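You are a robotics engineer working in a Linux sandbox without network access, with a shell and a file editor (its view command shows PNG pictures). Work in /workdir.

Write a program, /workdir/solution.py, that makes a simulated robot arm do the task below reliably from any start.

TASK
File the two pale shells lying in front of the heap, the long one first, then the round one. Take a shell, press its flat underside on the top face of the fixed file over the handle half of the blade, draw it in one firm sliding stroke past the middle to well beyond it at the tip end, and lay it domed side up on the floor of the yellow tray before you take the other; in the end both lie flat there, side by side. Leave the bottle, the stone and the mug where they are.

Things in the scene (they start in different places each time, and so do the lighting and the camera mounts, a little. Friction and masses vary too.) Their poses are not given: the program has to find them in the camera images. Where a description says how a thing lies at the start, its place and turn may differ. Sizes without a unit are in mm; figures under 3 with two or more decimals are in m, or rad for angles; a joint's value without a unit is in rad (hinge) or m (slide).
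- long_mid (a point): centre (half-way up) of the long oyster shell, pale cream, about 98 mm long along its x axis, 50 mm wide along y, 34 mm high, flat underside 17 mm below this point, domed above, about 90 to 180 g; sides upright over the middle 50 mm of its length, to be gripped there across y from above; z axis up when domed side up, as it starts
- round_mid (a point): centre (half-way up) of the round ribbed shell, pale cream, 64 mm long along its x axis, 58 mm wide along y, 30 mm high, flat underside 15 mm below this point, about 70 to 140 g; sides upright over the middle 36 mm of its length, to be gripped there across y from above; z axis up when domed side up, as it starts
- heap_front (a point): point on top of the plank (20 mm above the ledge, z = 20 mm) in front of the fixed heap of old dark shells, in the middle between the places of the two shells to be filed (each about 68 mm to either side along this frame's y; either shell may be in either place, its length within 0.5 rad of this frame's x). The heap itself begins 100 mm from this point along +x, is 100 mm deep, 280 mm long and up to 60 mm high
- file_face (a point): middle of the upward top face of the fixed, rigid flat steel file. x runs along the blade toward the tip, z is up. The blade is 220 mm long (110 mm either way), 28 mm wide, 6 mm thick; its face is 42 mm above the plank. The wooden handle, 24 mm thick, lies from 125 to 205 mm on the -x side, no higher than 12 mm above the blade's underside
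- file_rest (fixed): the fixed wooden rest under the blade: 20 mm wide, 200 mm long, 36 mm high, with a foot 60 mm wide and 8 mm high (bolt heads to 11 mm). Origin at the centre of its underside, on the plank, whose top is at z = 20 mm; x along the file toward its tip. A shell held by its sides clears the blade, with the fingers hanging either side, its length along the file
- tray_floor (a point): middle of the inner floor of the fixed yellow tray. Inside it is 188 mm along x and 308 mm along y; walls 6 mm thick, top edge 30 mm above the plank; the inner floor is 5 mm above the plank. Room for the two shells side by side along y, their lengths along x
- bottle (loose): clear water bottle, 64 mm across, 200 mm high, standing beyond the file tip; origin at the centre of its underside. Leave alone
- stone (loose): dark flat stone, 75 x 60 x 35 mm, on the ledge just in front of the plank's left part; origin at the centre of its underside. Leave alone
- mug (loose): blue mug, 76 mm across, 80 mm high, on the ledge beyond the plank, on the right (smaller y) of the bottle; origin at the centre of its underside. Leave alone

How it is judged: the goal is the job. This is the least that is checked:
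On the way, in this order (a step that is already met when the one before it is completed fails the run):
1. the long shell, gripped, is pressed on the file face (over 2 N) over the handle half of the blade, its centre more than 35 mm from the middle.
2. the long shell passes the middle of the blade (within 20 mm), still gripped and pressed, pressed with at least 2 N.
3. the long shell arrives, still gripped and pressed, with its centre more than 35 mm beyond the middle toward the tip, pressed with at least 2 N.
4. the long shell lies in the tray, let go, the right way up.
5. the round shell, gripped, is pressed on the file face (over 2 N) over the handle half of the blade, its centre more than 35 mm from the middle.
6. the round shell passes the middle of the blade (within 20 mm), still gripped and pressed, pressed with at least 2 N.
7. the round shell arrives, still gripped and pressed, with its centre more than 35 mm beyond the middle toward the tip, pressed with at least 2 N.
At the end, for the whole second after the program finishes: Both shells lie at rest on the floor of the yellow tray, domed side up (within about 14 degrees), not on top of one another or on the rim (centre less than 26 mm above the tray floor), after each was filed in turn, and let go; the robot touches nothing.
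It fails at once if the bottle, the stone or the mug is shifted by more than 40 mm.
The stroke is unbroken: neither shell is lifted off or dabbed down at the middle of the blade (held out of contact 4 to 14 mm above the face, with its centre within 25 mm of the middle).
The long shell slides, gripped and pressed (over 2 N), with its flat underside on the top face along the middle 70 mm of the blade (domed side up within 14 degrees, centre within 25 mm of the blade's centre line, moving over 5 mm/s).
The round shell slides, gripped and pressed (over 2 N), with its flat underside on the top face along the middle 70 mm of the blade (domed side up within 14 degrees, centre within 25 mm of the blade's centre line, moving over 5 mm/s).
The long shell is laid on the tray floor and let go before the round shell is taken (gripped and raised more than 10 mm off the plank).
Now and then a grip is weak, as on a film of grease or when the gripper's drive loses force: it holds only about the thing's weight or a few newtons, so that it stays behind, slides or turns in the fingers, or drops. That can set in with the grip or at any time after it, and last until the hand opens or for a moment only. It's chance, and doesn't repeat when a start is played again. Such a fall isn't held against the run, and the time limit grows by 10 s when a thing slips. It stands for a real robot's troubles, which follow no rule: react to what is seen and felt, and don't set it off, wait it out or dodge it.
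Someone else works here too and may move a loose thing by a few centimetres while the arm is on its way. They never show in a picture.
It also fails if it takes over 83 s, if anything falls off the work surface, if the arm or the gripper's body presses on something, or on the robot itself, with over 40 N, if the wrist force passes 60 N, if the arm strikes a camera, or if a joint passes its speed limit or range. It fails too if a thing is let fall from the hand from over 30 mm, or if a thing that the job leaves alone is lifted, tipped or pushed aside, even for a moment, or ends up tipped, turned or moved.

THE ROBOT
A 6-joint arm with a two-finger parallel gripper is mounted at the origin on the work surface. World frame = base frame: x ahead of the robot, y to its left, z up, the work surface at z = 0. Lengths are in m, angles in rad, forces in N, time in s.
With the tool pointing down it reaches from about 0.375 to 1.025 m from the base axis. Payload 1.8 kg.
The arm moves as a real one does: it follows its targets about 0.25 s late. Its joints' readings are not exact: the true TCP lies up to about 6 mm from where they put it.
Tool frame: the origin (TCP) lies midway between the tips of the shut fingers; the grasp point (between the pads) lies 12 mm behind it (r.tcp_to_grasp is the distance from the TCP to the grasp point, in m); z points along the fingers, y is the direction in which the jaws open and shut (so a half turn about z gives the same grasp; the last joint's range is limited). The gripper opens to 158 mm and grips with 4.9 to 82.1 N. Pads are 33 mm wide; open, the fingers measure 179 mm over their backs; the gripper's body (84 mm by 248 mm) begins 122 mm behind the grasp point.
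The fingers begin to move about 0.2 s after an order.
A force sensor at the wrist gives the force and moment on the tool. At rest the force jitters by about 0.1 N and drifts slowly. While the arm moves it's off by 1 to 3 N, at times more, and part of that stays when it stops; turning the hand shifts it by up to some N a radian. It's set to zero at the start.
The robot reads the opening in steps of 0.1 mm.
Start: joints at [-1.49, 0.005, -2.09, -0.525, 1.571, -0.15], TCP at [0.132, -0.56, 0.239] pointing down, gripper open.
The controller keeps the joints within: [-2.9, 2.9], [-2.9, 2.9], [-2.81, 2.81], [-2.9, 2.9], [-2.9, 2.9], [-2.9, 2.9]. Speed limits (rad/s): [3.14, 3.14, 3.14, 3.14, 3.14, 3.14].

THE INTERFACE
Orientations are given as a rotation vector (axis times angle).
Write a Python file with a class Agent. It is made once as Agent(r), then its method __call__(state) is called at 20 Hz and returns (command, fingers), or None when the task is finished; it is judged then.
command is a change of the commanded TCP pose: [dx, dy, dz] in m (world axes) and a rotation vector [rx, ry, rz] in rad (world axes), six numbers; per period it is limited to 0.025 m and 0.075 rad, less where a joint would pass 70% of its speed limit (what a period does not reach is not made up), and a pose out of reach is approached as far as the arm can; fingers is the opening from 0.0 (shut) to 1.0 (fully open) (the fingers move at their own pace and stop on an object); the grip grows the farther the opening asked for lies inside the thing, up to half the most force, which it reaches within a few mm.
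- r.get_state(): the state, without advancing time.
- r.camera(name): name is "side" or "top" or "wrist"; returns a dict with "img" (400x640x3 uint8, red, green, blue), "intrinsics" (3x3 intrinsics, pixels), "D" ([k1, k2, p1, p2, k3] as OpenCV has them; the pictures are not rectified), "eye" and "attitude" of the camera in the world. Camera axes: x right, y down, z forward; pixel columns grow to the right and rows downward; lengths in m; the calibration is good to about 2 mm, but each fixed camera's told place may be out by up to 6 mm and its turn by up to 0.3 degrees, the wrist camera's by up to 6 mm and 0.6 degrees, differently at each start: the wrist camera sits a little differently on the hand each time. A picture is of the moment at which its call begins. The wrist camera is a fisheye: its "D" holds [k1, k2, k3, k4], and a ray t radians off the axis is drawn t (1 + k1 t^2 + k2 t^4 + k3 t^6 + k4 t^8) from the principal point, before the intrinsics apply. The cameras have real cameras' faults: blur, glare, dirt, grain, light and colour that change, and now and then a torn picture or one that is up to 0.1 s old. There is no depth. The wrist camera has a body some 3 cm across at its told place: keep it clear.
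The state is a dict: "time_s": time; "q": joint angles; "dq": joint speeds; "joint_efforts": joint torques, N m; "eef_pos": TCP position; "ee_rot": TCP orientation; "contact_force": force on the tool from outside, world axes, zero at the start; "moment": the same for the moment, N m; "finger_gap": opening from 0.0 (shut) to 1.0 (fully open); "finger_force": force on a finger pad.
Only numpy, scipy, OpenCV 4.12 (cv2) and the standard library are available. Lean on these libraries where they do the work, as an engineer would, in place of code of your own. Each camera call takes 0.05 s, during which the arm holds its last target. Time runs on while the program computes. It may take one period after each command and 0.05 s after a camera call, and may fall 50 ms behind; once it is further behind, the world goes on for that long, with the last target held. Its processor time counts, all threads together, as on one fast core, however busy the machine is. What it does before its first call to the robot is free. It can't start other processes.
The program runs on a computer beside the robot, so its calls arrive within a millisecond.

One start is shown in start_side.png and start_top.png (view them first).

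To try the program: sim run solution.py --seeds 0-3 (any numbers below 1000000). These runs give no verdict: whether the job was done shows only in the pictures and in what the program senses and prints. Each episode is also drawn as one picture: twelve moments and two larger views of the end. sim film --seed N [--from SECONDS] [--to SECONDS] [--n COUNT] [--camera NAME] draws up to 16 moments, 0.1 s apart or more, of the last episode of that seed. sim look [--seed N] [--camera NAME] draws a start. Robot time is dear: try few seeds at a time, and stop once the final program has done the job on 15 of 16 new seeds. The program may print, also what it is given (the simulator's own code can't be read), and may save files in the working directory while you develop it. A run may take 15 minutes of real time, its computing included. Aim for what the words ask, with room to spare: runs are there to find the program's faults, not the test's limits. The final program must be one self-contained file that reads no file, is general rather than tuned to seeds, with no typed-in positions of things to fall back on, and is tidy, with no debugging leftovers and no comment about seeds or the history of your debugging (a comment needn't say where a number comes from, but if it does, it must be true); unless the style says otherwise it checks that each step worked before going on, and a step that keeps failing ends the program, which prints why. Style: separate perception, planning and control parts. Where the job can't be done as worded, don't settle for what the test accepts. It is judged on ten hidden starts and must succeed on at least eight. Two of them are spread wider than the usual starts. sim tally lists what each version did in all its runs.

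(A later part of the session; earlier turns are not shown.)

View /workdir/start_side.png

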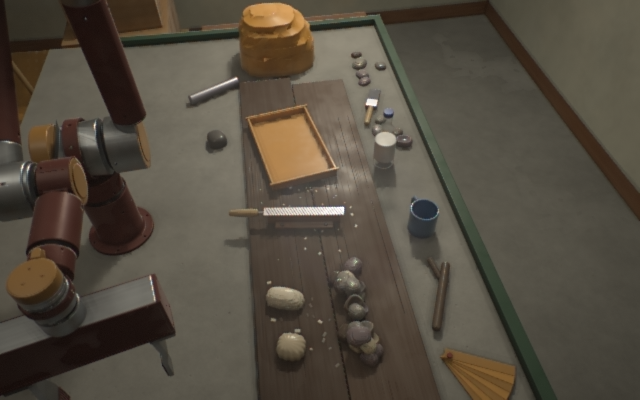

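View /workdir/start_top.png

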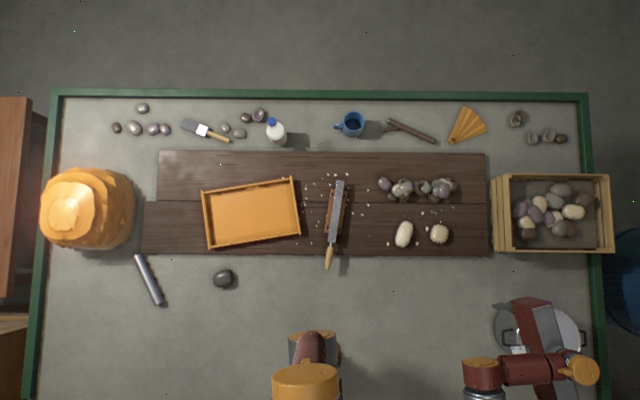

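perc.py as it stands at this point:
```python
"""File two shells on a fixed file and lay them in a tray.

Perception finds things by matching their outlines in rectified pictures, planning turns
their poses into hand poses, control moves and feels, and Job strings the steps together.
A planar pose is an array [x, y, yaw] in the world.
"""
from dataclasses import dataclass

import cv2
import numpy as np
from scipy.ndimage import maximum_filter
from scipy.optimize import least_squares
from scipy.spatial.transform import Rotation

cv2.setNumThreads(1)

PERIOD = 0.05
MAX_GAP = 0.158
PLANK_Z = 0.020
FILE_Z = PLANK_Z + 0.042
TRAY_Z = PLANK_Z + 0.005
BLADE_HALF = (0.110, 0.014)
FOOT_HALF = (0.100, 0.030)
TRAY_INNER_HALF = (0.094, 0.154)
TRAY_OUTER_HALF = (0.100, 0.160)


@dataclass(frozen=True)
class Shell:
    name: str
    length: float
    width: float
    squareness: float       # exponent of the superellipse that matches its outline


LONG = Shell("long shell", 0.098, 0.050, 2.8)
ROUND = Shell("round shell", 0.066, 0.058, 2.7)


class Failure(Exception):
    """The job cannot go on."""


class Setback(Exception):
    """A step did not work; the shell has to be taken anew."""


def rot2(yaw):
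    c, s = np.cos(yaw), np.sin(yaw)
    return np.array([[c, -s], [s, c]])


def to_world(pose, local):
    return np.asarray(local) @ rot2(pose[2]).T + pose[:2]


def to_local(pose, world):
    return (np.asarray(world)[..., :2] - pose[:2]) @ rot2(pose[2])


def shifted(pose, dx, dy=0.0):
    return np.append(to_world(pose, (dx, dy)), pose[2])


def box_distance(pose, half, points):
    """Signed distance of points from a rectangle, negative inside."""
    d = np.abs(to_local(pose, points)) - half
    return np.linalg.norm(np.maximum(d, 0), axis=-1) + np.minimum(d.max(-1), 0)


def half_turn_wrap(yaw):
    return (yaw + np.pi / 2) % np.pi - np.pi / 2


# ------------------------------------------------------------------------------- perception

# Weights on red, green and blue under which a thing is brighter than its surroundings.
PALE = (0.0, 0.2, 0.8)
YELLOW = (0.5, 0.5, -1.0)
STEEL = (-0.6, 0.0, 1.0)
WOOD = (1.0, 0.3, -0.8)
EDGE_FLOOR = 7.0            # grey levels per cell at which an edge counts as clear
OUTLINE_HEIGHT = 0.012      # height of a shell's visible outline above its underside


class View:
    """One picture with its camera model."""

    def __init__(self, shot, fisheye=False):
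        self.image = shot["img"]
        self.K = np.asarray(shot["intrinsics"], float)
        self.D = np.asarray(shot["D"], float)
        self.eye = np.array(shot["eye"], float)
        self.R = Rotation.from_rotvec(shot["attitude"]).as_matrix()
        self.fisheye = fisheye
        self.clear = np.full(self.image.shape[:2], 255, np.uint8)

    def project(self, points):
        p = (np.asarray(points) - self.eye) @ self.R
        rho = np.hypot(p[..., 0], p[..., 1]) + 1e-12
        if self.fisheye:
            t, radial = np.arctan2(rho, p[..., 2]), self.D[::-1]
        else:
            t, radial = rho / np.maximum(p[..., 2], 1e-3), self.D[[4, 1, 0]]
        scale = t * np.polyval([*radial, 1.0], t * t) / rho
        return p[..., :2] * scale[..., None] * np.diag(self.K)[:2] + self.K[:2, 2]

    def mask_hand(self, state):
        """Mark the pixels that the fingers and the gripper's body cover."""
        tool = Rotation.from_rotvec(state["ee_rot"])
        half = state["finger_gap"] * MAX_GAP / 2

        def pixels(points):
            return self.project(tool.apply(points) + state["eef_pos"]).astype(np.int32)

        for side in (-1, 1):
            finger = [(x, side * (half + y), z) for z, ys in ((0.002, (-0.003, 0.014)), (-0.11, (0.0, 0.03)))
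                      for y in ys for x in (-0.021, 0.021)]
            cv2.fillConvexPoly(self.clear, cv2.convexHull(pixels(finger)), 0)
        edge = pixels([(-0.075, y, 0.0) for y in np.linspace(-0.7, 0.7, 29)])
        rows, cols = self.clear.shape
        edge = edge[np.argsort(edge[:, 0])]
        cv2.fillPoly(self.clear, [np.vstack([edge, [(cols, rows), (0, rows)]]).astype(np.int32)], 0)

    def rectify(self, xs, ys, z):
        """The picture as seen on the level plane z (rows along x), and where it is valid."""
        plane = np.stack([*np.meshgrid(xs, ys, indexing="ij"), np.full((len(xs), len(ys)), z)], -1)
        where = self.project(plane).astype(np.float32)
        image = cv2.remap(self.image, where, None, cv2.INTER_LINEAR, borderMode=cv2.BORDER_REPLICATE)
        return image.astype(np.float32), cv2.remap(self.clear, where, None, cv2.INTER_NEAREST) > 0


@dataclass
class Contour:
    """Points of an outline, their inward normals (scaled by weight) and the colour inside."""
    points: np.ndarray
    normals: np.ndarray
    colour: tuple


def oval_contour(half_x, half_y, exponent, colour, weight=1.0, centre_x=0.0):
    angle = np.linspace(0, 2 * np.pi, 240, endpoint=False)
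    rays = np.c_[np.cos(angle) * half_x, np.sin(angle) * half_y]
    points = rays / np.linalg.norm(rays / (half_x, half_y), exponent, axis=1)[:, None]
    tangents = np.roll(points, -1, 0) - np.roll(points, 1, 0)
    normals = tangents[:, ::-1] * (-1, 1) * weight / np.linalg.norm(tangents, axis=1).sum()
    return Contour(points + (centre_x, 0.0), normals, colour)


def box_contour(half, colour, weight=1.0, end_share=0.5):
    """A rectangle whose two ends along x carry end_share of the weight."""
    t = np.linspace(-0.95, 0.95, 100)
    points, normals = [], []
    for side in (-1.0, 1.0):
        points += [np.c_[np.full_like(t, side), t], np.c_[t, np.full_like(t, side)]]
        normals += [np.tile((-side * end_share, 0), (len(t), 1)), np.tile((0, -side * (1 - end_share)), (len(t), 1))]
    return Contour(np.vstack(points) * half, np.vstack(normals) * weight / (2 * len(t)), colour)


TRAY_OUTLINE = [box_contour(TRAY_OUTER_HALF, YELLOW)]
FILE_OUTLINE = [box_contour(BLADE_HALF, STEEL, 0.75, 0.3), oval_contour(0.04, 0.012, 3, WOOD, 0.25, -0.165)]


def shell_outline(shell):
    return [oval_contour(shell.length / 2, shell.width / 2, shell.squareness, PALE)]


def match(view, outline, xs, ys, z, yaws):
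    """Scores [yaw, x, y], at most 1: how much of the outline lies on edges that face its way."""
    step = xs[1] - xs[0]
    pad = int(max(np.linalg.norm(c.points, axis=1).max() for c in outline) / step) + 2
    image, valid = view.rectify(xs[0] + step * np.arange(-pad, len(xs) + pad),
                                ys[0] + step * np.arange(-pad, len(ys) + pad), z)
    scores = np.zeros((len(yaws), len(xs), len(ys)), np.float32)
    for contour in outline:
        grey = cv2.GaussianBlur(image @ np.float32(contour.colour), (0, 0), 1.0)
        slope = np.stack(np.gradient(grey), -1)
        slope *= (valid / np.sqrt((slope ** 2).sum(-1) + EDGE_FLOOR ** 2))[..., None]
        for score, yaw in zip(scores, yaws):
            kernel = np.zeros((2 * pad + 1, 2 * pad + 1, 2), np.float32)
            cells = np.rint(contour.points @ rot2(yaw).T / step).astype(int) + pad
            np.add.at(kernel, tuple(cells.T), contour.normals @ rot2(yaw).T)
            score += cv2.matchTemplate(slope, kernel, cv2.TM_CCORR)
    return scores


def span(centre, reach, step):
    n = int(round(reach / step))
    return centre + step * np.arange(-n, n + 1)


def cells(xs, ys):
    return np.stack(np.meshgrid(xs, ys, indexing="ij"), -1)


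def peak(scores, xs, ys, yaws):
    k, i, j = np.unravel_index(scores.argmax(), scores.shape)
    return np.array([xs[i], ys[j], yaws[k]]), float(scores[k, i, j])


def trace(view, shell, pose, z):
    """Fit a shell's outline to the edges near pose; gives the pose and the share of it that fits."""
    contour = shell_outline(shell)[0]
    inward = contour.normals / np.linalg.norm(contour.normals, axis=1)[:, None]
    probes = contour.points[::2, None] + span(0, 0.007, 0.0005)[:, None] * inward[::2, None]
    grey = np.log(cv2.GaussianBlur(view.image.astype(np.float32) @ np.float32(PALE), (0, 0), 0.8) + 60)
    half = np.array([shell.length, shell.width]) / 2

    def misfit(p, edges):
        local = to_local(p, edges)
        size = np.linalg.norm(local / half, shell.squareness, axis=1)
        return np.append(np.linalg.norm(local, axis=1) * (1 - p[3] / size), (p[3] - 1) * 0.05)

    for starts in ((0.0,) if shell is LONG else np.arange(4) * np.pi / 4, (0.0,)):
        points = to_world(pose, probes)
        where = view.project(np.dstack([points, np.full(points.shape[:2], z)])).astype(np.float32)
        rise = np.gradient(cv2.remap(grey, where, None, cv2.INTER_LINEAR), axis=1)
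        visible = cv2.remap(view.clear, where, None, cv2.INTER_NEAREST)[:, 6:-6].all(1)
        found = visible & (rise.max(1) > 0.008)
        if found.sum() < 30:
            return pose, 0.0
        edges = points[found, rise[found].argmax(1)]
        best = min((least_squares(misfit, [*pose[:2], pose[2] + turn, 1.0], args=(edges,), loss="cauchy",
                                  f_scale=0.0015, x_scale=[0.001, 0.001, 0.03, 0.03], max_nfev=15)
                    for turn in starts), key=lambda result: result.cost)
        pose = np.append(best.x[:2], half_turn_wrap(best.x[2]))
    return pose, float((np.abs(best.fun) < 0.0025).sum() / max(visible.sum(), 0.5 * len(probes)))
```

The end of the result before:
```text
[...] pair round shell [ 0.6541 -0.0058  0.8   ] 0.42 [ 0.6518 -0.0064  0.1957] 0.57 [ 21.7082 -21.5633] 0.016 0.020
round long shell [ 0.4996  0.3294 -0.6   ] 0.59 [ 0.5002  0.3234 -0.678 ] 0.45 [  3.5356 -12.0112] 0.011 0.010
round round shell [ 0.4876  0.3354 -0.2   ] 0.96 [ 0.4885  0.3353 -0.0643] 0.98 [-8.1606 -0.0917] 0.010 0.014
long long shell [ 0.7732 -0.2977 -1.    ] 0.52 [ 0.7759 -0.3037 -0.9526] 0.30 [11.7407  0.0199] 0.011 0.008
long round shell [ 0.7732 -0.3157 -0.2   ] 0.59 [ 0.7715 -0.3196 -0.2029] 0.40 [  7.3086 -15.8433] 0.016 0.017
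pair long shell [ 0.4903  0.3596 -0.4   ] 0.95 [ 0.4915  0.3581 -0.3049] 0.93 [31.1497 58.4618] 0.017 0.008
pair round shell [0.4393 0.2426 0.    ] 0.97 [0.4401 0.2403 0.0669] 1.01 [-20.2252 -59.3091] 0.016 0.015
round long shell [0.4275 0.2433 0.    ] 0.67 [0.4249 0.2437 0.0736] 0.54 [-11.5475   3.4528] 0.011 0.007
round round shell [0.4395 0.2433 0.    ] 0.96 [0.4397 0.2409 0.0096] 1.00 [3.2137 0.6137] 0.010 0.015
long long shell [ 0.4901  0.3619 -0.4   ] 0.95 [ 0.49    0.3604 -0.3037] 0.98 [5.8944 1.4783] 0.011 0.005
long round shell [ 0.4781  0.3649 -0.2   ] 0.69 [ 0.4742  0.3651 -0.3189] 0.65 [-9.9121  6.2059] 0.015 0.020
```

```bash
cd /workdir; python3 - <<'E'
s=open('perc.py').read()
s=s.replace("(np.abs(best.fun) < 0.0025)","(np.abs(best.fun[:-1]) < 0.0025)")
s+='''

@dataclass
class Lying:
    """Where a shell lies, and the height of the surface under it."""
    pose: np.ndarray
    level: float


class Scene:
    """What is known of the things, kept up to date from the cameras."""

    def __init__(self, robot):
        self.robot = robot
        self.side_error = 0.0       # of the wrist camera's told place, along the tool's y
        self.file = self.tray = self.file_look = None
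        self.shells = {}
        self.lookalikes = np.empty((0, 2))

    def survey(self):
        """Find tray, file and shells in the two fixed cameras together."""
        views = [View(self.robot.camera(name)) for name in ("top", "side")]

        def search(name, outline, z, yaws, step, allowed=lambda points: True):
            xs, ys = np.arange(0.33, 0.80, step), np.arange(-0.64, 0.64, step)
            scores = [match(view, outline, xs, ys, z, yaws) for view in views]
            near = 2 * int(0.016 / step) + 1
            joint = np.mean([maximum_filter(score.max(0), near) for score in scores], 0)
            points = cells(xs, ys)
            centre, quality = peak((joint * allowed(points))[None], xs, ys, [0.0])
            if quality < 0.55:
                raise Setback(f"the {name} is not to be seen")
            close = np.linalg.norm(points - centre[:2], axis=-1) < 0.04
            found = [peak(score * close, xs, ys, yaws) for score in scores]
            pose = found[0][0] if found[0][1] > found[1][1] - 0.15 else found[1][0]
            others = (joint > 0.7) & (np.linalg.norm(points - pose[:2], axis=-1) > 0.06)
            return pose, points[others & (scores[0].max(0) > 0.7)]

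        def on_plank(points):
            return ((box_distance(self.tray, TRAY_OUTER_HALF, points) > 0.02)
                    & (np.abs(to_local(self.file, points)[..., 1]) > 0.04))

        def beside_long(points):
            distance = np.linalg.norm(points - long_pose[:2], axis=-1)
            return on_plank(points) & (distance > 0.07) & (distance < 0.22)

        z = PLANK_Z + OUTLINE_HEIGHT
        self.tray, _ = search("tray", TRAY_OUTLINE, PLANK_Z + 0.025, span(0, 0.8, 0.05), 0.006)
        self.file, _ = search("file", FILE_OUTLINE, FILE_Z, span(0, 0.8, 0.05), 0.004)
        long_pose, _ = search(LONG.name, shell_outline(LONG), z, span(0, 1.5, 0.2), 0.004, on_plank)
        round_pose, others = search(ROUND.name, shell_outline(ROUND), z, span(0, 0.5, 0.5), 0.004, beside_long)
        round_pose[2] = 0.0
        self.shells = {LONG: Lying(long_pose, PLANK_Z), ROUND: Lying(round_pose, PLANK_Z)}
        self.lookalikes = others[on_plank(others) & (np.linalg.norm(others - long_pose[:2], axis=1) > 0.06)]

    def look(self):
        state = self.robot.get_state()
        return self.robot.camera("wrist"), state

    def wrist_view(self, look):
        shot, state = look
        view = View(shot, fisheye=True)
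        view.mask_hand(state)
        view.eye += Rotation.from_rotvec(state["ee_rot"]).apply([0, self.side_error, 0])
        return view

    def refine_file(self, look):
        view = self.wrist_view(look)
        pose = self.file
        for reach, step, turn, turn_step in ((0.024, 0.003, 0.12, 0.03), (0.004, 0.00125, 0.03, 0.01)):
            xs, ys, yaws = span(pose[0], reach, step), span(pose[1], reach, step), span(pose[2], turn, turn_step)
            pose, score = peak(match(view, FILE_OUTLINE, xs, ys, FILE_Z, yaws), xs, ys, yaws)
        if score < 0.4:
            return False
        self.file, self.file_look = pose, look
        return True

    def correct_wrist_camera(self, side_error):
        """Shift the wrist camera along the tool's y, and with it the file that it measured."""
        self.side_error += side_error
        _, state = self.file_look
        self.file[:2] += Rotation.from_rotvec(state["ee_rot"]).apply([0, side_error, 0])[:2]

    def find_shell(self, shell, reach):
        """Look for a shell within reach of its last known place, on the plank, tray or blade."""
        view = self.wrist_view(self.look())
        guess = self.shells[shell].pose
        step = 0.003 if reach < 0.1 else 0.004
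        xs, ys, yaws = span(guess[0], reach, step), span(guess[1], reach, step), span(guess[2], 1.5, 0.2)
        points = cells(xs, ys)
        allowed = np.linalg.norm(points - self.other(shell).pose[:2], axis=-1) > 0.035
        for centre in self.lookalikes:
            allowed &= np.linalg.norm(points - centre, axis=-1) > 0.015
        over_blade = box_distance(self.file, BLADE_HALF, points) < 0.004
        found = []
        for level, zone in ((PLANK_Z, allowed & ~over_blade), (FILE_Z, allowed & over_blade)):
            if not zone.any():
                continue
            scores = match(view, shell_outline(shell), xs, ys, level + OUTLINE_HEIGHT, yaws) * zone
            for _ in range(3):
                rough, score = peak(scores, xs, ys, yaws)
                if score < 0.5:
                    break
                scores *= np.linalg.norm(points - rough[:2], axis=-1) > 0.03
                pose, share = trace(view, shell, rough, level + OUTLINE_HEIGHT)
                blade = box_distance(self.file, BLADE_HALF, pose) < 0.004
                if share > 0.7 and blade == (level == FILE_Z):
                    found.append((share + score - np.linalg.norm(pose[:2] - guess[:2]), pose, level))
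        if not found:
            return False
        _, pose, level = max(found, key=lambda candidate: candidate[0])
        # The round shell's outline nearly repeats every quarter turn.
        if shell is ROUND and abs(half_turn_wrap(pose[2] - guess[2])) > 1.05:
            pose[2] = half_turn_wrap(pose[2] + np.pi / 2)
        if box_distance(self.tray, TRAY_INNER_HALF, pose) < 0:
            level = TRAY_Z
        self.shells[shell] = Lying(pose, level)
        return True

    def shell_in_hand(self, shell, hand, underside_z):
        """Place [x, y] of a shell between the fingers in the hand's planar frame, or None."""
        view = self.wrist_view(self.look())
        z = underside_z + OUTLINE_HEIGHT
        fits = [trace(view, shell, shifted(hand, dx), z) for dx in (0.0, -0.009, 0.009)]
        if max(share for _, share in fits) < 0.8:
            fits += [trace(view, shell, shifted(hand, dx), z) for dx in (-0.018, 0.018, -0.027, 0.027)]
        pose, share = max(fits, key=lambda fit: fit[1])
        return to_local(hand, pose) if share > 0.6 else None

    def other(self, shell):
        return self.shells[ROUND if shell is LONG else LONG]


# --------------------------------------------------------------------------------- planning

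STROKE_START, STROKE_END = -0.060, 0.064      # of the shell's centre along the blade
CARRY_LEVEL = FILE_Z + 0.026                  # of a carried shell's underside: over file, heap and rim
LOOK_Z = 0.115                                # of the TCP when looking at a shell from above
SEARCH_Z = 0.20
TIP_CLEARANCE = 0.005                         # of the fingertips above a shell's underside
FINGER_HALF_WIDTH, FINGER_THICKNESS = 0.018, 0.013


@dataclass
class Grip:
    pose: np.ndarray        # of the open hand
    opening: float
    width: float            # of the shell between the pads
    room: float             # least distance of a finger from the shell or an obstacle
    endwise: bool


def free_room(scene, shell, points):
    """Distance of points from what a fingertip may meet beside a shell."""
    if scene.shells[shell].level == FILE_Z:
        return np.full(points.shape[:-1], np.inf)
    other = ROUND if shell is LONG else LONG
    wall = np.abs(box_distance(scene.tray, np.add(TRAY_INNER_HALF, 0.003), points)) - 0.003
    blade_and_handle = box_distance(shifted(scene.file, -0.0475), (0.1575, BLADE_HALF[1]), points)
    foot = box_distance(scene.file, FOOT_HALF, points)      # low enough to grip above it if need be
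    neighbour = box_distance(scene.shells[other].pose, (other.length / 2, other.width / 2), points)
    return np.min([wall, blade_and_handle, np.maximum(foot, 0.004), neighbour + 0.003], 0)


def plan_grip(scene, shell):
    """A grip across the shell's sides or, where the fingers do not fit there, across its ends."""
    centre = scene.shells[shell].pose
    patch = cells(span(0, FINGER_HALF_WIDTH, 0.006), np.linspace(0, FINGER_THICKNESS, 4)).reshape(-1, 2)
    grips = []
    for endwise, width in ((False, shell.width), (True, shell.length)):
        frame = np.append(centre[:2], half_turn_wrap(centre[2] + endwise * np.pi / 2))

        def room(side, play):
            finger = to_world(frame, (patch + (0, width / 2 + play)) * (1, side))
            return min(play, free_room(scene, shell, finger).min())

        (left_room, left), (right_room, right) = (
            max((room(side, play), play) for play in np.arange(0.002, 0.0161, 0.001)) for side in (1, -1))
        grips.append(Grip(shifted(frame, 0, (left - right) / 2), width + left + right, width,
                          min(left_room, right_room), endwise))
    return grips[0] if grips[0].room > 0.002 else max(grips, key=lambda grip: grip.room)


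def plan_slot(scene, shell):
    """A place in the tray: the long shell far from the file, the round one beside it."""
    away = np.sign(to_local(scene.file, scene.tray)[1])
    slots = [shifted(scene.tray, 0, away * y) for y in (0.060, -0.070, 0.070)]
    other = scene.other(shell)
    if other.level != TRAY_Z:
        return slots[0]
    return max(slots, key=lambda slot: np.linalg.norm(slot[:2] - other.pose[:2]))


# ---------------------------------------------------------------------------------- control

SQUEEZE = 0.008             # how far inside a shell the opening is asked for
FIRM_GRIP = 20.0
TOUCH_FORCE = 3.0
PRESS_FORCE, RETURN_FORCE = 11.0, 7.0
FORCE_GAIN = 2.2e-5         # m per N and period
SINK_LIMIT = 0.003          # a pressed hand that sinks farther is sliding down the shell


def pointing_down(yaw):
    return Rotation.from_euler("xz", [np.pi, yaw])


class Arm:
    """Motions as generators that yield one command per period and are sent the next state."""

    def __init__(self, state):
        self.state = state
        self.opening = MAX_GAP
        self.holding = False
        self.adopt_reading()

    def adopt_reading(self):
        """Take the resting arm's reading as its target, so that steady offsets drop out."""
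        self.pos = np.array(self.state["eef_pos"])
        self.rot = Rotation.from_rotvec(self.state["ee_rot"])

    @property
    def z(self):
        return self.state["eef_pos"][2]

    @property
    def pose(self):
        x_axis = Rotation.from_rotvec(self.state["ee_rot"]).apply([1, 0, 0])
        return np.append(self.state["eef_pos"][:2], np.arctan2(x_axis[1], x_axis[0]))

    @property
    def gap(self):
        return self.state["finger_gap"] * MAX_GAP

    @property
    def lift_force(self):
        return self.state["contact_force"][2]

    @property
    def empty(self):
        return self.gap < self.opening + 0.0015 and self.state["finger_force"] < 1.0

    def step(self, pos=None, rot=None):
        pos, rot = self.pos if pos is None else pos, self.rot if rot is None else rot
        command = np.append(pos - self.pos, (rot * self.rot.inv()).as_rotvec())
        self.pos, self.rot = np.array(pos), rot
        self.state = yield command, self.opening / MAX_GAP
        if self.holding and self.empty:
            self.holding = False
            raise Setback("it slipped out of the fingers")

    def wait(self, seconds):
        for _ in range(round(seconds / PERIOD)):
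            yield from self.step()

    def settle(self, speed=0.004):
        """Wait until the hand has caught up with its target."""
        yield from self.wait(0.15)
        for _ in range(30):
            before = self.state
            yield from self.step()
            travel = np.linalg.norm(self.state["eef_pos"] - before["eef_pos"])
            turning = np.abs(self.state["dq"]).max()
            if travel < speed * (self.state["time_s"] - before["time_s"]) and turning < 8 * speed:
                return

    def resting_force(self):
        readings = []
        for _ in range(3):
            yield from self.step()
            readings.append(self.lift_force)
        return float(np.mean(readings))

    def move(self, pose, z, speed=0.4):
        """Move in a smooth line, bent outward where it would come too near the base."""
        start, start_rot, goal = self.pos, self.rot, np.append(pose[:2], z)
        turn = (pointing_down(pose[2]) * start_rot.inv()).as_rotvec()
        distance = np.linalg.norm(goal - start)
        duration = max(1.5 * distance / speed, 1.5 * np.linalg.norm(turn) / 1.2, np.sqrt(6 * distance / 1.2))
        least_radius = min(np.hypot(*start[:2]), np.hypot(*goal[:2]), 0.45)
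        for t in np.linspace(0, 1, int(duration / PERIOD) + 3)[1:]:
            t = t * t * (3 - 2 * t)
            pos = start + t * (goal - start)
            pos[:2] *= max(1.0, least_radius / np.hypot(*pos[:2]))
            yield from self.step(pos, Rotation.from_rotvec(t * turn) * start_rot)

    def move_z(self, z, speed=0.25):
        x_axis = self.rot.apply([1, 0, 0])
        yield from self.move([*self.pos[:2], np.arctan2(x_axis[1], x_axis[0])], z, speed)

    def lower(self, expected_z, rest_force):
        """Go down until something is felt; gives the height of that, or None if nothing came."""
        speed = 0.0
        while self.pos[2] > expected_z - 0.020:
            fast = self.pos[2] > expected_z + 0.004
            if self.lift_force - rest_force > TOUCH_FORCE + 1.5 * fast:
                contact_z = self.z
                yield from self.step(np.append(self.pos[:2], contact_z - 0.0005))
                return contact_z
            speed = min(speed + 0.015, 0.04 if fast else 0.014)
            yield from self.step(self.pos - (0, 0, speed * PERIOD))
        return None

    def set_opening(self, opening):
        """Move the fingers and wait until they stand still."""
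        self.holding, self.opening = False, min(opening, MAX_GAP)
        yield from self.wait(0.35)
        for _ in range(25):
            before = self.gap
            yield from self.step()
            if abs(self.gap - before) < 0.0003:
                return

    def pressing_step(self, pos, rot, force, rest_force, contact_z):
        """One period of motion along a surface under force control; gives the force felt."""
        error = np.clip(force - (self.lift_force - rest_force), -12, 12)
        yield from self.step(np.append(pos[:2], self.pos[2] - FORCE_GAIN * error), rot)
        if self.z < contact_z - SINK_LIMIT:
            raise Setback("it gave way in the fingers when pressed")
        return self.lift_force - rest_force

    def press(self, force, rest_force, contact_z):
        for _ in range(50):
            felt = yield from self.pressing_step(self.pos, self.rot, force, rest_force, contact_z)
            if felt > 0.75 * force:
                return
        raise Setback("it could not be pressed on the file")

    def slide(self, pose, force, rest_force, contact_z, speed=0.06):
        """Slide to pose while pressing; gives the least force felt on the way."""
        start, start_rot = self.pos[:2], self.rot
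        turn = (pointing_down(pose[2]) * start_rot.inv()).as_rotvec()
        steps = int(max(np.linalg.norm(pose[:2] - start) / speed, np.linalg.norm(turn) / 0.6) / PERIOD) + 6
        ramp = np.cumsum(np.minimum(np.minimum(np.arange(steps), np.arange(steps)[::-1]) + 1, 6))
        felt = []
        for t in [*(ramp / ramp[-1])] + [1.0] * 8:
            felt.append((yield from self.pressing_step(
                start + t * (pose[:2] - start), Rotation.from_rotvec(t * turn) * start_rot,
                force, rest_force, contact_z)))
        return min(felt)


# -------------------------------------------------------------------------------------- job

ATTEMPTS = 7


class Job:
    """The order of the steps, their checks, and what is done when one fails."""

    def __init__(self, robot, state):
        self.scene = Scene(robot)
        self.arm = Arm(state)
        self.z_error = 0.0              # height reading minus true height, from touching the plank
        self.camera_corrected = False
        self.filed = set()
        self.grip = None
        self.tip_height = TIP_CLEARANCE     # of the TCP above the held shell's underside
        self.held_x = 0.0                   # of the held shell's centre ahead of the TCP
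        self.supported = True               # whether the held shell rests on something

    def run(self):
        try:
            yield from self.survey()
            for shell in (LONG, ROUND):
                yield from self.handle(shell)
            yield from self.check_tray()
            print("done: both shells are filed and lie in the tray")
        except Failure as failure:
            print(f"giving up: {failure}")

    def report(self, message):
        print(f"{self.arm.state['time_s']:5.1f} s  {message}")

    def survey(self):
        for _ in range(3):
            try:
                self.scene.survey()
                break
            except Setback as setback:
                self.report(setback)
                yield from self.arm.wait(0.5)
        else:
            raise Failure("the fixed cameras do not show the scene")
        yield from self.arm.move(shifted(self.scene.file, -0.03), 0.18, speed=0.45)
        yield from self.arm.settle()
        self.arm.adopt_reading()
        for _ in range(4):
            if self.scene.refine_file(self.scene.look()):
                return
            yield from self.arm.wait(0.2)
        raise Failure("the wrist camera does not show the file")

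    def handle(self, shell):
        home = self.scene.shells[shell].pose
        for _ in range(ATTEMPTS):
            try:
                yield from self.locate(shell)
                yield from self.take(shell)
                on_blade = self.scene.shells[shell].level == FILE_Z
                if self.grip.endwise:
                    turned = np.append(home[:2], np.copysign(np.pi / 2, self.arm.pose[2]))
                    yield from self.lay(shell, turned, PLANK_Z)
                    continue
                if shell not in self.filed or (on_blade and self.along_blade() < 0.04):
                    yield from self.file(shell, on_blade)
                yield from self.lay(shell, plan_slot(self.scene, shell), TRAY_Z)
                yield from self.locate(shell)
                if self.scene.shells[shell].level != TRAY_Z:
                    raise Setback("it does not lie in the tray")
                self.report(f"{shell.name} laid in the tray")
                return
            except Setback as setback:
                self.report(f"{shell.name}: {setback}")
                yield from self.recover(shell)
        raise Failure(f"the {shell.name} failed {ATTEMPTS} times")

    def check_tray(self):
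        """See from above that both shells are still in the tray."""
        self.arm.opening = MAX_GAP
        yield from self.arm.move(self.scene.tray, SEARCH_Z)
        yield from self.arm.settle(0.01)
        for shell in (LONG, ROUND):
            if not any(self.scene.find_shell(shell, 0.06) for _ in range(3)):
                raise Failure(f"the {shell.name} is no longer to be seen in the tray")

    def locate(self, shell):
        """Find a shell from above, from higher up and farther around if need be."""
        arm, scene = self.arm, self.scene
        for z, reach, back in ((LOOK_Z, 0.06, 0.0), (SEARCH_Z, 0.16, 0.03), (SEARCH_Z + 0.08, 0.28, 0.06)):
            known = scene.shells[shell]
            z = max(z, known.level + 0.07)
            arm.opening = MAX_GAP if back or arm.z > LOOK_Z else arm.opening
            if arm.pos[2] < LOOK_Z - 0.005:
                yield from arm.move_z(max(LOOK_Z, known.level + 0.07))
            yield from arm.move(shifted(known.pose, -back), z)
            yield from arm.settle()
            arm.adopt_reading()
            if any(scene.find_shell(shell, reach) for _ in range(1 if back else 2)):
                if back:
                    yield from arm.move(scene.shells[shell].pose, max(LOOK_Z, scene.shells[shell].level + 0.07))
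                    yield from arm.settle()
                    scene.find_shell(shell, 0.03)
                return
        raise Failure(f"the {shell.name} cannot be found")

    def take(self, shell):
        """Lower the open hand around a shell and grip it."""
        arm, scene = self.arm, self.scene
        lying = scene.shells[shell]
        self.grip = grip = plan_grip(scene, shell)
        arm.opening, self.supported = grip.opening, True
        surface_z = lying.level + self.z_error
        yield from arm.move(grip.pose, surface_z + 0.048, speed=0.25)
        yield from arm.settle(0.01)
        rest_force = yield from arm.resting_force()
        if lying.level == FILE_Z:
            # The fingers hang beside the blade: there is no floor to feel for.
            contact_z = yield from arm.lower(surface_z + TIP_CLEARANCE + 0.020, rest_force)
            if contact_z is not None:
                raise Setback("a finger came down on it")
            yield from arm.settle()
        else:
            contact_z = yield from arm.lower(surface_z, rest_force)
            if contact_z is None or contact_z > surface_z + 0.013:
                raise Setback("the fingers did not come down beside it")
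            if abs(contact_z - lying.level) < 0.007:
                surface_z, self.z_error = contact_z, contact_z - lying.level
            yield from arm.move_z(max(surface_z + TIP_CLEARANCE, contact_z + 0.002))
            yield from arm.settle(0.006)
        self.free_force = yield from arm.resting_force()
        if not grip.endwise:
            seen = scene.shell_in_hand(shell, arm.pose, lying.level)
            if seen is not None and abs(seen[0]) > 0.009:
                lying.pose = shifted(arm.pose, *seen)
                raise Setback("it has been moved")
        yield from arm.set_opening(grip.width - SQUEEZE)
        if shell is ROUND and not grip.endwise and arm.gap > shell.width + 0.004:
            lying.pose = np.append(lying.pose[:2], half_turn_wrap(lying.pose[2] + np.pi / 2))
            raise Setback("it was gripped by its ends")
        if abs(arm.gap - grip.width) > 0.004 + 0.003 * grip.endwise or arm.state["finger_force"] < FIRM_GRIP:
            raise Setback(f"poor grip ({arm.gap * 1000:.0f} mm, {arm.state['finger_force']:.0f} N)")
        arm.holding = True
        self.tip_height, self.held_x, self.grip_gap = arm.z - surface_z, 0.0, arm.gap
        seen = None if grip.endwise else scene.shell_in_hand(shell, arm.pose, lying.level)
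        if seen is not None:
            self.held_x = seen[0]
            if not self.camera_corrected and abs(seen[1]) < 0.010:
                # A gripped shell is centred between the jaws, whatever the camera says.
                scene.correct_wrist_camera(seen[1])
                self.camera_corrected = True

    def tcp_z(self, level):
        """Height reading at which the held shell's underside is at level."""
        return level + self.z_error + self.tip_height

    def along_blade(self):
        return to_local(self.scene.file, shifted(self.arm.pose, self.held_x))[0]

    def carry(self, pose):
        """Raise the held shell and bring it over pose; gives the force reading at rest there."""
        arm = self.arm
        self.supported = False
        yield from arm.move_z(self.tcp_z(CARRY_LEVEL), speed=0.15)
        while arm.z < arm.pos[2] - 0.012:
            yield from arm.step()
        if arm.gap < self.grip_gap - 0.0015 or arm.state["finger_force"] < FIRM_GRIP:
            raise Setback("the grip weakened when it was raised")
        yield from arm.move(shifted(pose, -self.held_x), self.tcp_z(CARRY_LEVEL), speed=0.3)
        yield from arm.settle(0.006)
        return (yield from arm.resting_force())

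    def file(self, shell, on_blade):
        """Press the held shell on the handle half of the blade and draw it to the tip half."""
        arm, scene = self.arm, self.scene
        if on_blade:
            rest_force, contact_z = self.free_force, arm.z
            yield from arm.press(RETURN_FORCE, rest_force, contact_z)
            yield from arm.slide(shifted(scene.file, STROKE_START - self.held_x), RETURN_FORCE, rest_force, contact_z)
        else:
            rest_force = yield from self.carry(shifted(scene.file, STROKE_START))
            seen = scene.shell_in_hand(shell, arm.pose, CARRY_LEVEL)
            shift = 0.0 if seen is None else seen[0] - self.held_x
            if abs(shift) > 0.006:
                self.held_x += shift
                yield from arm.move(shifted(scene.file, STROKE_START - self.held_x), arm.pos[2])
                yield from arm.settle(0.006)
            contact_z = yield from arm.lower(self.tcp_z(FILE_Z), rest_force)
            self.supported = True
            if contact_z is None or abs(contact_z - self.tcp_z(FILE_Z)) > 0.004 or abs(self.held_x) > 0.012:
                raise Setback("it has shifted in the fingers")
        yield from arm.press(PRESS_FORCE, rest_force, contact_z)
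        start = self.along_blade()
        least_force = yield from arm.slide(shifted(scene.file, STROKE_END - self.held_x), PRESS_FORCE,
                                           rest_force, contact_z)
        seen = scene.shell_in_hand(shell, arm.pose, FILE_Z)
        if seen is not None and abs(seen[0] - self.held_x) > 0.010:
            self.held_x = seen[0]
            raise Setback("it lagged behind the fingers in the stroke")
        end = self.along_blade()
        if least_force < 4.0 or start > -0.045 or end < 0.045:
            raise Setback("the stroke was too light or too short")
        self.filed.add(shell)
        self.report(f"{shell.name} filed from {start * 1000:.0f} to {end * 1000:.0f} mm, "
                    f"with at least {least_force:.1f} N")

    def lay(self, shell, pose, level):
        """Carry the held shell to pose, set it down there and let go."""
        rest_force = yield from self.carry(pose)
        if (yield from self.arm.lower(self.tcp_z(level), rest_force)) is None:
            raise Setback("no floor was felt under it")
        self.supported = True
        yield from self.arm.wait(0.1)
        yield from self.arm.set_opening(self.grip.width + 0.024)
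        if self.grip.endwise:
            pose = np.append(pose[:2], half_turn_wrap(pose[2] + np.pi / 2))
        self.scene.shells[shell] = Lying(pose, level)

    def recover(self, shell):
        """Stop, set down whatever is still held, and open the hand."""
        arm, scene = self.arm, self.scene
        moved = arm.holding or not self.supported or arm.empty and arm.opening < self.grip.width
        where = shifted(arm.pose, self.held_x)
        arm.holding = False
        if self.supported:
            yield from arm.step(np.append(arm.pos[:2], arm.z))
        elif not arm.empty:
            yield from arm.settle()
            yield from arm.lower(arm.z - CARRY_LEVEL + PLANK_Z + 0.010, (yield from arm.resting_force()))
        yield from arm.set_opening(max(arm.opening, self.grip.opening))
        if moved:
            on_blade = box_distance(scene.file, BLADE_HALF, where) < 0.004
            scene.shells[shell] = Lying(where, FILE_Z if on_blade else PLANK_Z)


class Agent:
    def __init__(self, robot):
        self.robot = robot
        self.steps = None

    def __call__(self, state):
        try:
            if self.steps is None:
                self.steps = Job(self.robot, state).run()
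                return next(self.steps)
            return self.steps.send(state)
        except StopIteration:
            return None
'''
open('solution.py','w').write(s)
E
cat > harness.py <<'E'

# ---- dev harness
import pickle as _pk, time as _tm, sys as _sys
_Agent=Agent
class _R:
    def __init__(s,r): s.r=r; s.shots=[]
    def get_state(s): return s.r.get_state()
    def camera(s,n):
        st=s.r.get_state(); d=s.r.camera(n); s.shots.append(('%.1f %s'%(st['time_s'],_sys._getframe(2).f_code.co_name),n,d,st)); return d
_notes=[]
def _wrap(cls,name):
    f=getattr(cls,name)
    def g(self,*a):
        r=f(self,*a)
        x=r if name!='find_shell' else (r,self.shells[a[0]])
        _notes.append('%.1f %s %s %s'%(self.robot.get_state()['time_s'],name,getattr(a[0],'name','') if a else '',x if name not in('survey','refine_file') else (r,self.file,self.tray,[l.pose for l in self.shells.values()],len(self.lookalikes))))
        return r
    setattr(cls,name,g)
np.set_printoptions(precision=4,suppress=True,linewidth=200)
for _n in('survey','refine_file','find_shell','shell_in_hand'): _wrap(Scene,_n)
_tr=trace
def trace(view,shell,pose,z):
    r=_tr(view,shell,pose,z); _notes.append('      trace %s -> %s %.2f'%(pose,r[0],r[1])); return r
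class Agent(_Agent):
    def __init__(s,r):
        s.rr=_R(r); super().__init__(s.rr); s.log=[]
    def __call__(s,st):
        out=super().__call__(st)
        g=s.steps; names=[]
        while g is not None and g.gi_frame is not None:
            names.append(g.gi_code.co_name); g=g.gi_yieldfrom
        tag='/'.join(n for n in names[1:] if n not in('step','handle'))
        if out is not None and 'inject' in globals(): out=inject(s,st,tag,out)
        s.log.append(dict(st,tag=tag,cmd=None if out is None else out[0]))
        if out is None or (st['time_s']>80 and not hasattr(s,'saved')):
            s.saved=1
            if out is None: s.rr.camera('top'); s.rr.camera('side')
            _pk.dump((s.log,s.rr.shots,_notes),open('/workdir/d/x_%d.pkl'%_tm.time_ns(),'wb'))
        return out
E
cat > an.py <<'E'
import pickle,sys,glob,cv2,numpy as np
np.set_printoptions(precision=1,suppress=True,linewidth=200)
f=sorted(glob.glob('d/x_*'))[int(sys.argv[1])]
log,shots,notes=pickle.load(open(f,'rb'))
mode=sys.argv[2]
if 'n' in mode: print('\n'.join(n for n in notes if 'T' in mode or 'trace' not in n))
if 'p' in mode:
  i0=0
  for i,l in enumerate(log):
    if i+1==len(log) or log[i+1]['tag']!=l['tag']:
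        F=np.array([k['contact_force'][2] for k in log[i0:i+1]]); i0=i+1
        print('%.2f %-32s'%(l['time_s'],l['tag']),l['eef_pos']*1e3,'Fz %.1f..%.1f'%(F.min(),F.max()),'%.1f %.1f'%(l['finger_gap']*158,l['finger_force']))
if 'l' in mode:
  for l in log:
    if float(sys.argv[3])<=l['time_s']<=float(sys.argv[4]): print('%.2f %-32s'%(l['time_s'],l['tag']),l['eef_pos']*1e3,l['contact_force'],l['moment']*100,'%.1f %.1f'%(l['finger_gap']*158,l['finger_force']))
if 'i' in mode:
  ims=[]
  for tag,n,d,st in shots:
    if len(sys.argv)>3 and not float(sys.argv[3])<=st['time_s']<=float(sys.argv[4]): continue
    im=d['img'][40:340,120:520,::-1].copy(); cv2.putText(im,tag,(5,20),0,.6,(0,0,255),2); ims.append(im)
  while len(ims)%5: ims.append(ims[0]*0)
  cv2.imwrite('d/s.png',np.vstack([np.hstack(ims[i:i+5]) for i in range(0,len(ims),5)]))
E
cat solution.py harness.py > dev.py; sim run dev.py --seeds 0; python3 an.py -1 npiT
```

```text
seed 0: ran (50.09 s, 1.09 s of it while the program computed)
  peaks (forces smoothed over 0.04 s; joint_speed as a share of its limit): {'wrist_N': 34.12, 'joint_speed': 0.44}
  printed:
     17.8 s  long shell filed from -59 to 60 mm, with at least 12.0 N
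     24.8 s  long shell laid in the tray
     40.7 s  round shell filed from -58 to 60 mm, with at least 11.9 N
     47.2 s  round shell laid in the tray
    giving up: the long shell is no longer to be seen in the tray
seed 0 drawn, picture: /workdir/pics/film_5_0.png
1 run
1.1 survey  (None, array([ 0.55,  0.06, -0.3 ]), array([ 0.528,  0.302, -0.2  ]), [array([ 0.474, -0.108,  0.4  ]), array([ 0.49 , -0.248,  0.   ])], 7)
4.4 refine_file  (True, array([ 0.547 ,  0.0588, -0.29  ]), array([ 0.528,  0.302, -0.2  ]), [array([ 0.474, -0.108,  0.4  ]), array([ 0.49 , -0.248,  0.   ])], 7)
      trace [ 0.468 -0.117  0.4  ] -> [ 0.4692 -0.116   0.349 ] 1.00
6.3 find_shell long shell (True, Lying(pose=array([ 0.4692, -0.116 ,  0.349 ]), level=0.02))
      trace [ 0.468  -0.1157  0.3482] -> [ 0.4682 -0.1167  0.3498] 0.98
      trace [ 0.4595 -0.1187  0.3482] -> [ 0.4682 -0.1167  0.3474] 0.98
      trace [ 0.4764 -0.1126  0.3482] -> [ 0.4682 -0.1167  0.3491] 0.98
9.9 shell_in_hand long shell [-0.0001 -0.0011]
      trace [ 0.4688 -0.1161  0.3492] -> [ 0.4681 -0.1166  0.3402] 1.00
      trace [ 0.4604 -0.1191  0.3492] -> [ 0.4681 -0.1165  0.3368] 1.00
      trace [ 0.4773 -0.113   0.3492] -> [ 0.4681 -0.1165  0.342 ] 1.00
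10.4 shell_in_hand long shell [-0.0009 -0.0002]
      trace [ 0.49    0.0757 -0.2893] -> [ 0.4896  0.0761 -0.2952] 0.71
      trace [ 0.4814  0.0783 -0.2893] -> [ 0.4897  0.0761 -0.2957] 0.71
      trace [ 0.4987  0.0731 -0.2893] -> [ 0.4907  0.076  -0.2815] 0.68
      trace [ 0.4728  0.0808 -0.2893] -> [ 0.4816  0.0792 -0.1154] 0.44
      trace [ 0.5073  0.0706 -0.2893] -> [ 0.4998  0.0706 -0.1097] 0.43
      trace [ 0.4641  0.0834 -0.2893] -> [ 0.4641  0.0834 -0.2893] 0.00
      trace [ 0.5159  0.068  -0.2893] -> [ 0.5161  0.068  -0.2788] 0.44
13.2 shell_in_hand long shell [-0.0005  0.0003]
      trace [ 0.6068  0.046  -0.2848] -> [ 0.6053  0.0465 -0.301 ] 0.88
      trace [ 0.5981  0.0485 -0.2848] -> [ 0.6053  0.0464 -0.2976] 0.86
      trace [ 0.6154  0.0435 -0.2848] -> [ 0.6054  0.0464 -0.2976] 0.90
17.8 shell_in_hand long shell [-0.0014  0.    ]
      trace [ 0.5399  0.3638 -0.2   ] -> [ 0.5414  0.3634 -0.2139] 0.95
24.8 find_shell long shell (True, Lying(pose=array([ 0.5414,  0.3634, -0.2139]), level=0.025))
      trace [ 0.484 -0.254 -0.6  ] -> [ 0.4835 -0.2542 -0.4655] 1.00
27.9 find_shell round shell (True, Lying(pose=array([ 0.4835, -0.2542, -0.4655]), level=0.02))
      trace [ 0.4824 -0.2539 -0.4665] -> [ 0.4829 -0.2523 -0.4985] 0.99
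      trace [ 0.4744 -0.2498 -0.4665] -> [ 0.4829 -0.2523 -0.5006] 1.00
      trace [ 0.4905 -0.2579 -0.4665] -> [ 0.483  -0.2523 -0.5001] 0.99
31.9 shell_in_hand round shell [-0.0003  0.0016]
      trace [ 0.4835 -0.2546 -0.4665] -> [ 0.4825 -0.2546 -0.4625] 0.98
      trace [ 0.4754 -0.2505 -0.4665] -> [ 0.4824 -0.2546 -0.4748] 1.00
      trace [ 0.4915 -0.2586 -0.4665] -> [ 0.4826 -0.2545 -0.4496] 0.98
32.4 shell_in_hand round shell [-0.0009 -0.0005]
      trace [ 0.4903  0.075  -0.2908] -> [ 0.4901  0.0753 -0.3232] 0.88
      trace [ 0.4816  0.0776 -0.2908] -> [ 0.4901  0.0752 -0.2994] 0.89
      trace [ 0.4989  0.0725 -0.2908] -> [ 0.4904  0.0754 -0.3132] 0.88
35.8 shell_in_hand round shell [-0.0002  0.0001]
      trace [ 0.607   0.0461 -0.2849] -> [ 0.6059  0.0462 -0.3104] 0.88
      trace [ 0.5983  0.0486 -0.2849] -> [ 0.6058  0.0462 -0.3373] 0.88
      trace [ 0.6156  0.0435 -0.2849] -> [ 0.6061  0.0462 -0.2922] 0.89
40.7 shell_in_hand round shell [-0.0009 -0.0002]
      trace [ 0.5141  0.2364 -0.2   ] -> [ 0.5158  0.2344 -0.2493] 0.96
      trace [ 0.5741  0.1824 -1.6   ] -> [0.5726 0.1789 1.3862] 0.40
47.2 find_shell round shell (True, Lying(pose=array([ 0.5158,  0.2344, -0.2493]), level=0.025))
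      trace [ 0.5414  0.3664 -0.2139] -> [ 0.5398  0.3661 -0.2303] 0.60
48.6 find_shell long shell (False, Lying(pose=array([ 0.5414,  0.3634, -0.2139]), level=0.025))
      trace [ 0.5414  0.3664 -0.2139] -> [ 0.5406  0.3659 -0.2234] 0.62
48.6 find_shell long shell (False, Lying(pose=array([ 0.5414,  0.3634, -0.2139]), level=0.025))
      trace [ 0.5414  0.3664 -0.2139] -> [ 0.5407  0.3658 -0.223 ] 0.60
48.7 find_shell long shell (False, Lying(pose=array([ 0.5414,  0.3634, -0.2139]), level=0.025))
3.62 survey/move                      [502.8  39.5 185.5] Fz -1.4..1.6 158.0 0.0
3.77 survey/settle/wait               [513.   55.7 183.7] Fz -0.5..0.1 158.0 0.0
4.27 survey/settle                    [521.1  66.2 181.5] Fz -0.6..0.3 158.0 0.0
5.44 locate/move                      [489.5 -70.8 131.8] Fz -2.4..1.5 158.0 0.0
5.59 locate/settle/wait               [483.3 -91.7 123.7] Fz 0.1..0.5 158.0 0.0
6.24 locate/settle                    [ 474.8 -107.4  115.4] Fz -0.4..0.5 158.0 0.0
6.84 take/move                        [ 471.8 -112.1   90.5] Fz -0.1..0.9 86.9 0.0
6.99 take/settle/wait                 [ 469.5 -114.3   76.8] Fz -0.4..0.6 82.3 0.0
7.24 take/settle                      [ 469.3 -116.    69.6] Fz -0.4..0.3 82.0 0.0
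7.39 take/resting_force               [ 469.3 -116.    68.7] Fz -0.2..0.2 82.0 0.0
8.89 take/lower                       [ 469.1 -116.1   23.7] Fz -0.3..18.4 82.0 9.5
9.14 take/move_z/move                 [ 469.2 -116.2   23.5] Fz 28.2..32.1 81.9 14.1
9.29 take/settle/wait                 [ 468.8 -116.1   24. ] Fz -0.1..16.2 82.0 0.0
9.64 take/settle                      [ 467.4 -115.3   27. ] Fz -0.3..0.4 82.0 0.0
9.79 take/resting_force               [ 467.5 -115.4   27.4] Fz -0.1..0.0 82.0 0.0
10.19 take/set_opening/wait            [ 468.8 -116.    28.3] Fz 0.0..0.2 63.5 0.0
10.29 take/set_opening                 [ 468.8 -116.    28.4] Fz -0.2..0.1 49.9 41.0
11.09 file/carry/move_z/move           [ 469.1 -116.1   73.6] Fz -2.7..0.1 49.9 41.0
11.19 file/carry                       [ 469.3 -116.2   83.5] Fz -1.5..-1.1 49.9 41.0
12.24 file/carry/move                  [487.9  32.6  98.8] Fz -2.8..-0.2 49.9 41.0
12.39 file/carry/settle/wait           [489.9  55.7  98.7] Fz -2.3..-1.5 49.9 41.0
12.99 file/carry/settle                [490.1  75.1  96.2] Fz -1.8..-1.2 49.9 41.0
13.14 file/carry/resting_force         [490.   75.6  96.1] Fz -1.6..-1.5 49.9 41.0
14.34 file/lower                       [490.5  75.8  70.7] Fz -2.3..2.8 49.9 41.0
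14.99 file/press/pressing_step         [491.9  75.9  70.6] Fz 4.2..5.9 49.9 41.0
17.74 file/slide/pressing_step         [606.6  46.1  71.1] Fz 9.2..22.2 49.9 41.0
18.19 lay/carry/move_z/move            [602.4  45.4  71.9] Fz -2.7..10.6 49.9 41.0
18.34 lay/carry                        [604.7  43.5  83.3] Fz -4.2..-0.3 49.9 41.0
20.04 lay/carry/move                   [546.2 331.5  98.2] Fz -3.5..0.5 49.9 41.0
20.19 lay/carry/settle/wait            [542.7 348.8  97. ] Fz -2.0..-1.2 49.9 41.0
20.59 lay/carry/settle                 [540.7 359.5  96. ] Fz -1.8..-1.5 49.9 41.0
20.74 lay/carry/resting_force          [540.6 360.1  96. ] Fz -1.8..-1.7 49.9 41.0
22.74 lay/lower                        [541.8 361.5  35.5] Fz -2.1..4.3 49.9 40.9
22.84 lay/wait                         [542.7 362.1  35.4] Fz 7.2..8.0 49.9 40.9
23.19 lay/set_opening/wait             [540.9 360.5  33.2] Fz -1.4..6.8 66.9 0.0
23.34 lay/set_opening                  [541.3 360.8  33.9] Fz 0.1..1.1 73.7 0.0
24.04 locate/move_z/move               [539.5 360.1  84.7] Fz -1.3..0.5 74.0 0.0
24.19 locate/move                      [540.1 360.5 102.4] Fz 0.1..1.0 74.0 0.0
24.34 locate/settle/wait               [539.8 360.3 109.9] Fz 0.5..1.1 74.0 0.0
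24.74 locate/settle                    [539.3 360.7 114. ] Fz 0.1..0.4 74.0 0.0
27.14 locate/move                      [ 493.9 -216.9  119.5] Fz -1.2..1.2 74.0 0.0
27.29 locate/settle/wait               [ 491.8 -235.3  118.7] Fz -0.5..1.0 74.0 0.0
27.79 locate/settle                    [ 490.3 -247.3  115.6] Fz -0.3..0.4 74.0 0.0
28.49 take/move                        [ 488.  -253.1   90.6] Fz -0.6..1.2 90.0 0.0
28.64 take/settle/wait                 [ 486.  -254.5   80. ] Fz -1.2..-0.3 90.0 0.0
28.99 take/settle                      [ 484.4 -255.    72.9] Fz -0.2..0.2 90.0 0.0
29.14 take/resting_force               [ 484.  -254.8   72.3] Fz 0.1..0.2 90.0 0.0
30.89 take/lower                       [ 483.8 -254.8   23.9] Fz -0.4..8.6 90.0 4.0
31.14 take/move_z/move                 [ 483.8 -254.8   23.7] Fz 19.0..26.1 90.0 12.5
31.29 take/settle/wait                 [ 483.7 -254.8   24.1] Fz -0.1..15.9 90.0 0.0
31.69 take/settle                      [ 482.6 -253.9   27.7] Fz -0.1..0.5 90.0 0.0
31.84 take/resting_force               [ 482.4 -253.9   28. ] Fz 0.0..0.2 90.0 0.0
32.24 take/set_opening/wait            [ 483.4 -254.7   28.8] Fz -0.1..0.3 71.5 0.0
32.34 take/set_opening                 [ 483.4 -254.5   28.8] Fz -0.8..-0.2 57.9 41.0
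33.14 file/carry/move_z/move           [ 484.  -255.1   74.7] Fz -2.0..0.2 57.9 41.0
33.24 file/carry                       [ 484.2 -255.2   84.6] Fz -1.0..-0.5 57.9 41.0
34.99 file/carry/move                  [486.6  47.5  96.5] Fz -2.3..0.3 57.9 41.0
35.14 file/carry/settle/wait           [487.8  64.   97.1] Fz -1.9..-0.9 57.9 41.0
35.54 file/carry/settle                [490.1  74.4  96.7] Fz -1.3..-0.7 57.9 41.0
35.69 file/carry/resting_force         [490.2  74.9  96.7] Fz -1.2..-1.2 57.9 41.0
36.94 file/lower                       [490.9  75.4  70.7] Fz -1.6..1.9 57.9 41.0
37.89 file/press/pressing_step         [492.3  75.5  70.7] Fz 4.1..6.2 57.9 41.0
40.64 file/slide/pressing_step         [606.8  46.1  71.2] Fz 8.8..22.3 57.9 41.0
41.14 lay/carry/move_z/move            [601.1  45.4  72.6] Fz -3.2..11.1 57.9 41.0
41.24 lay/carry                        [604.2  43.6  81.6] Fz -2.4..-0.9 57.9 41.0
42.39 lay/carry/move                   [531.4 198.7  96.5] Fz -1.9..0.2 57.9 41.0
42.54 lay/carry/settle/wait            [521.7 218.7  96.8] Fz -1.3..-0.8 57.9 41.0
42.99 lay/carry/settle                 [515.4 231.7  96.7] Fz -1.4..-0.9 57.9 41.0
43.14 lay/carry/resting_force          [515.2 232.2  96.8] Fz -1.2..-1.1 57.9 41.0
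45.14 lay/lower                        [515.4 233.   35.1] Fz -1.8..3.0 57.9 41.0
45.24 lay/wait                         [516.7 233.5  35. ] Fz 5.1..5.9 57.9 41.0
45.59 lay/set_opening/wait             [514.7 232.5  33.4] Fz -0.7..5.1 74.9 0.0
45.74 lay/set_opening                  [514.7 232.6  33.6] Fz -0.1..0.7 81.7 0.0
46.44 locate/move_z/move               [513.3 232.3  83.9] Fz -1.4..0.5 82.0 0.0
46.59 locate/move                      [513.9 232.5 101.7] Fz -0.2..1.7 82.0 0.0
46.74 locate/settle/wait               [513.7 232.5 109.7] Fz 0.5..0.8 82.0 0.0
47.14 locate/settle                    [513.7 233.  114.2] Fz -0.1..0.4 82.0 0.0
47.99 check_tray/move                  [525.  281.3 174.5] Fz -1.3..0.8 158.0 0.0
48.14 check_tray/settle/wait           [527.5 293.8 190.2] Fz -0.0..0.9 158.0 0.0
48.49 check_tray/settle                [527.8 301.  199. ] Fz 0.0..0.4 158.0 0.0
48.54                                  [527.9 301.3 199.3] Fz 0.3..0.3 158.0 0.0
```

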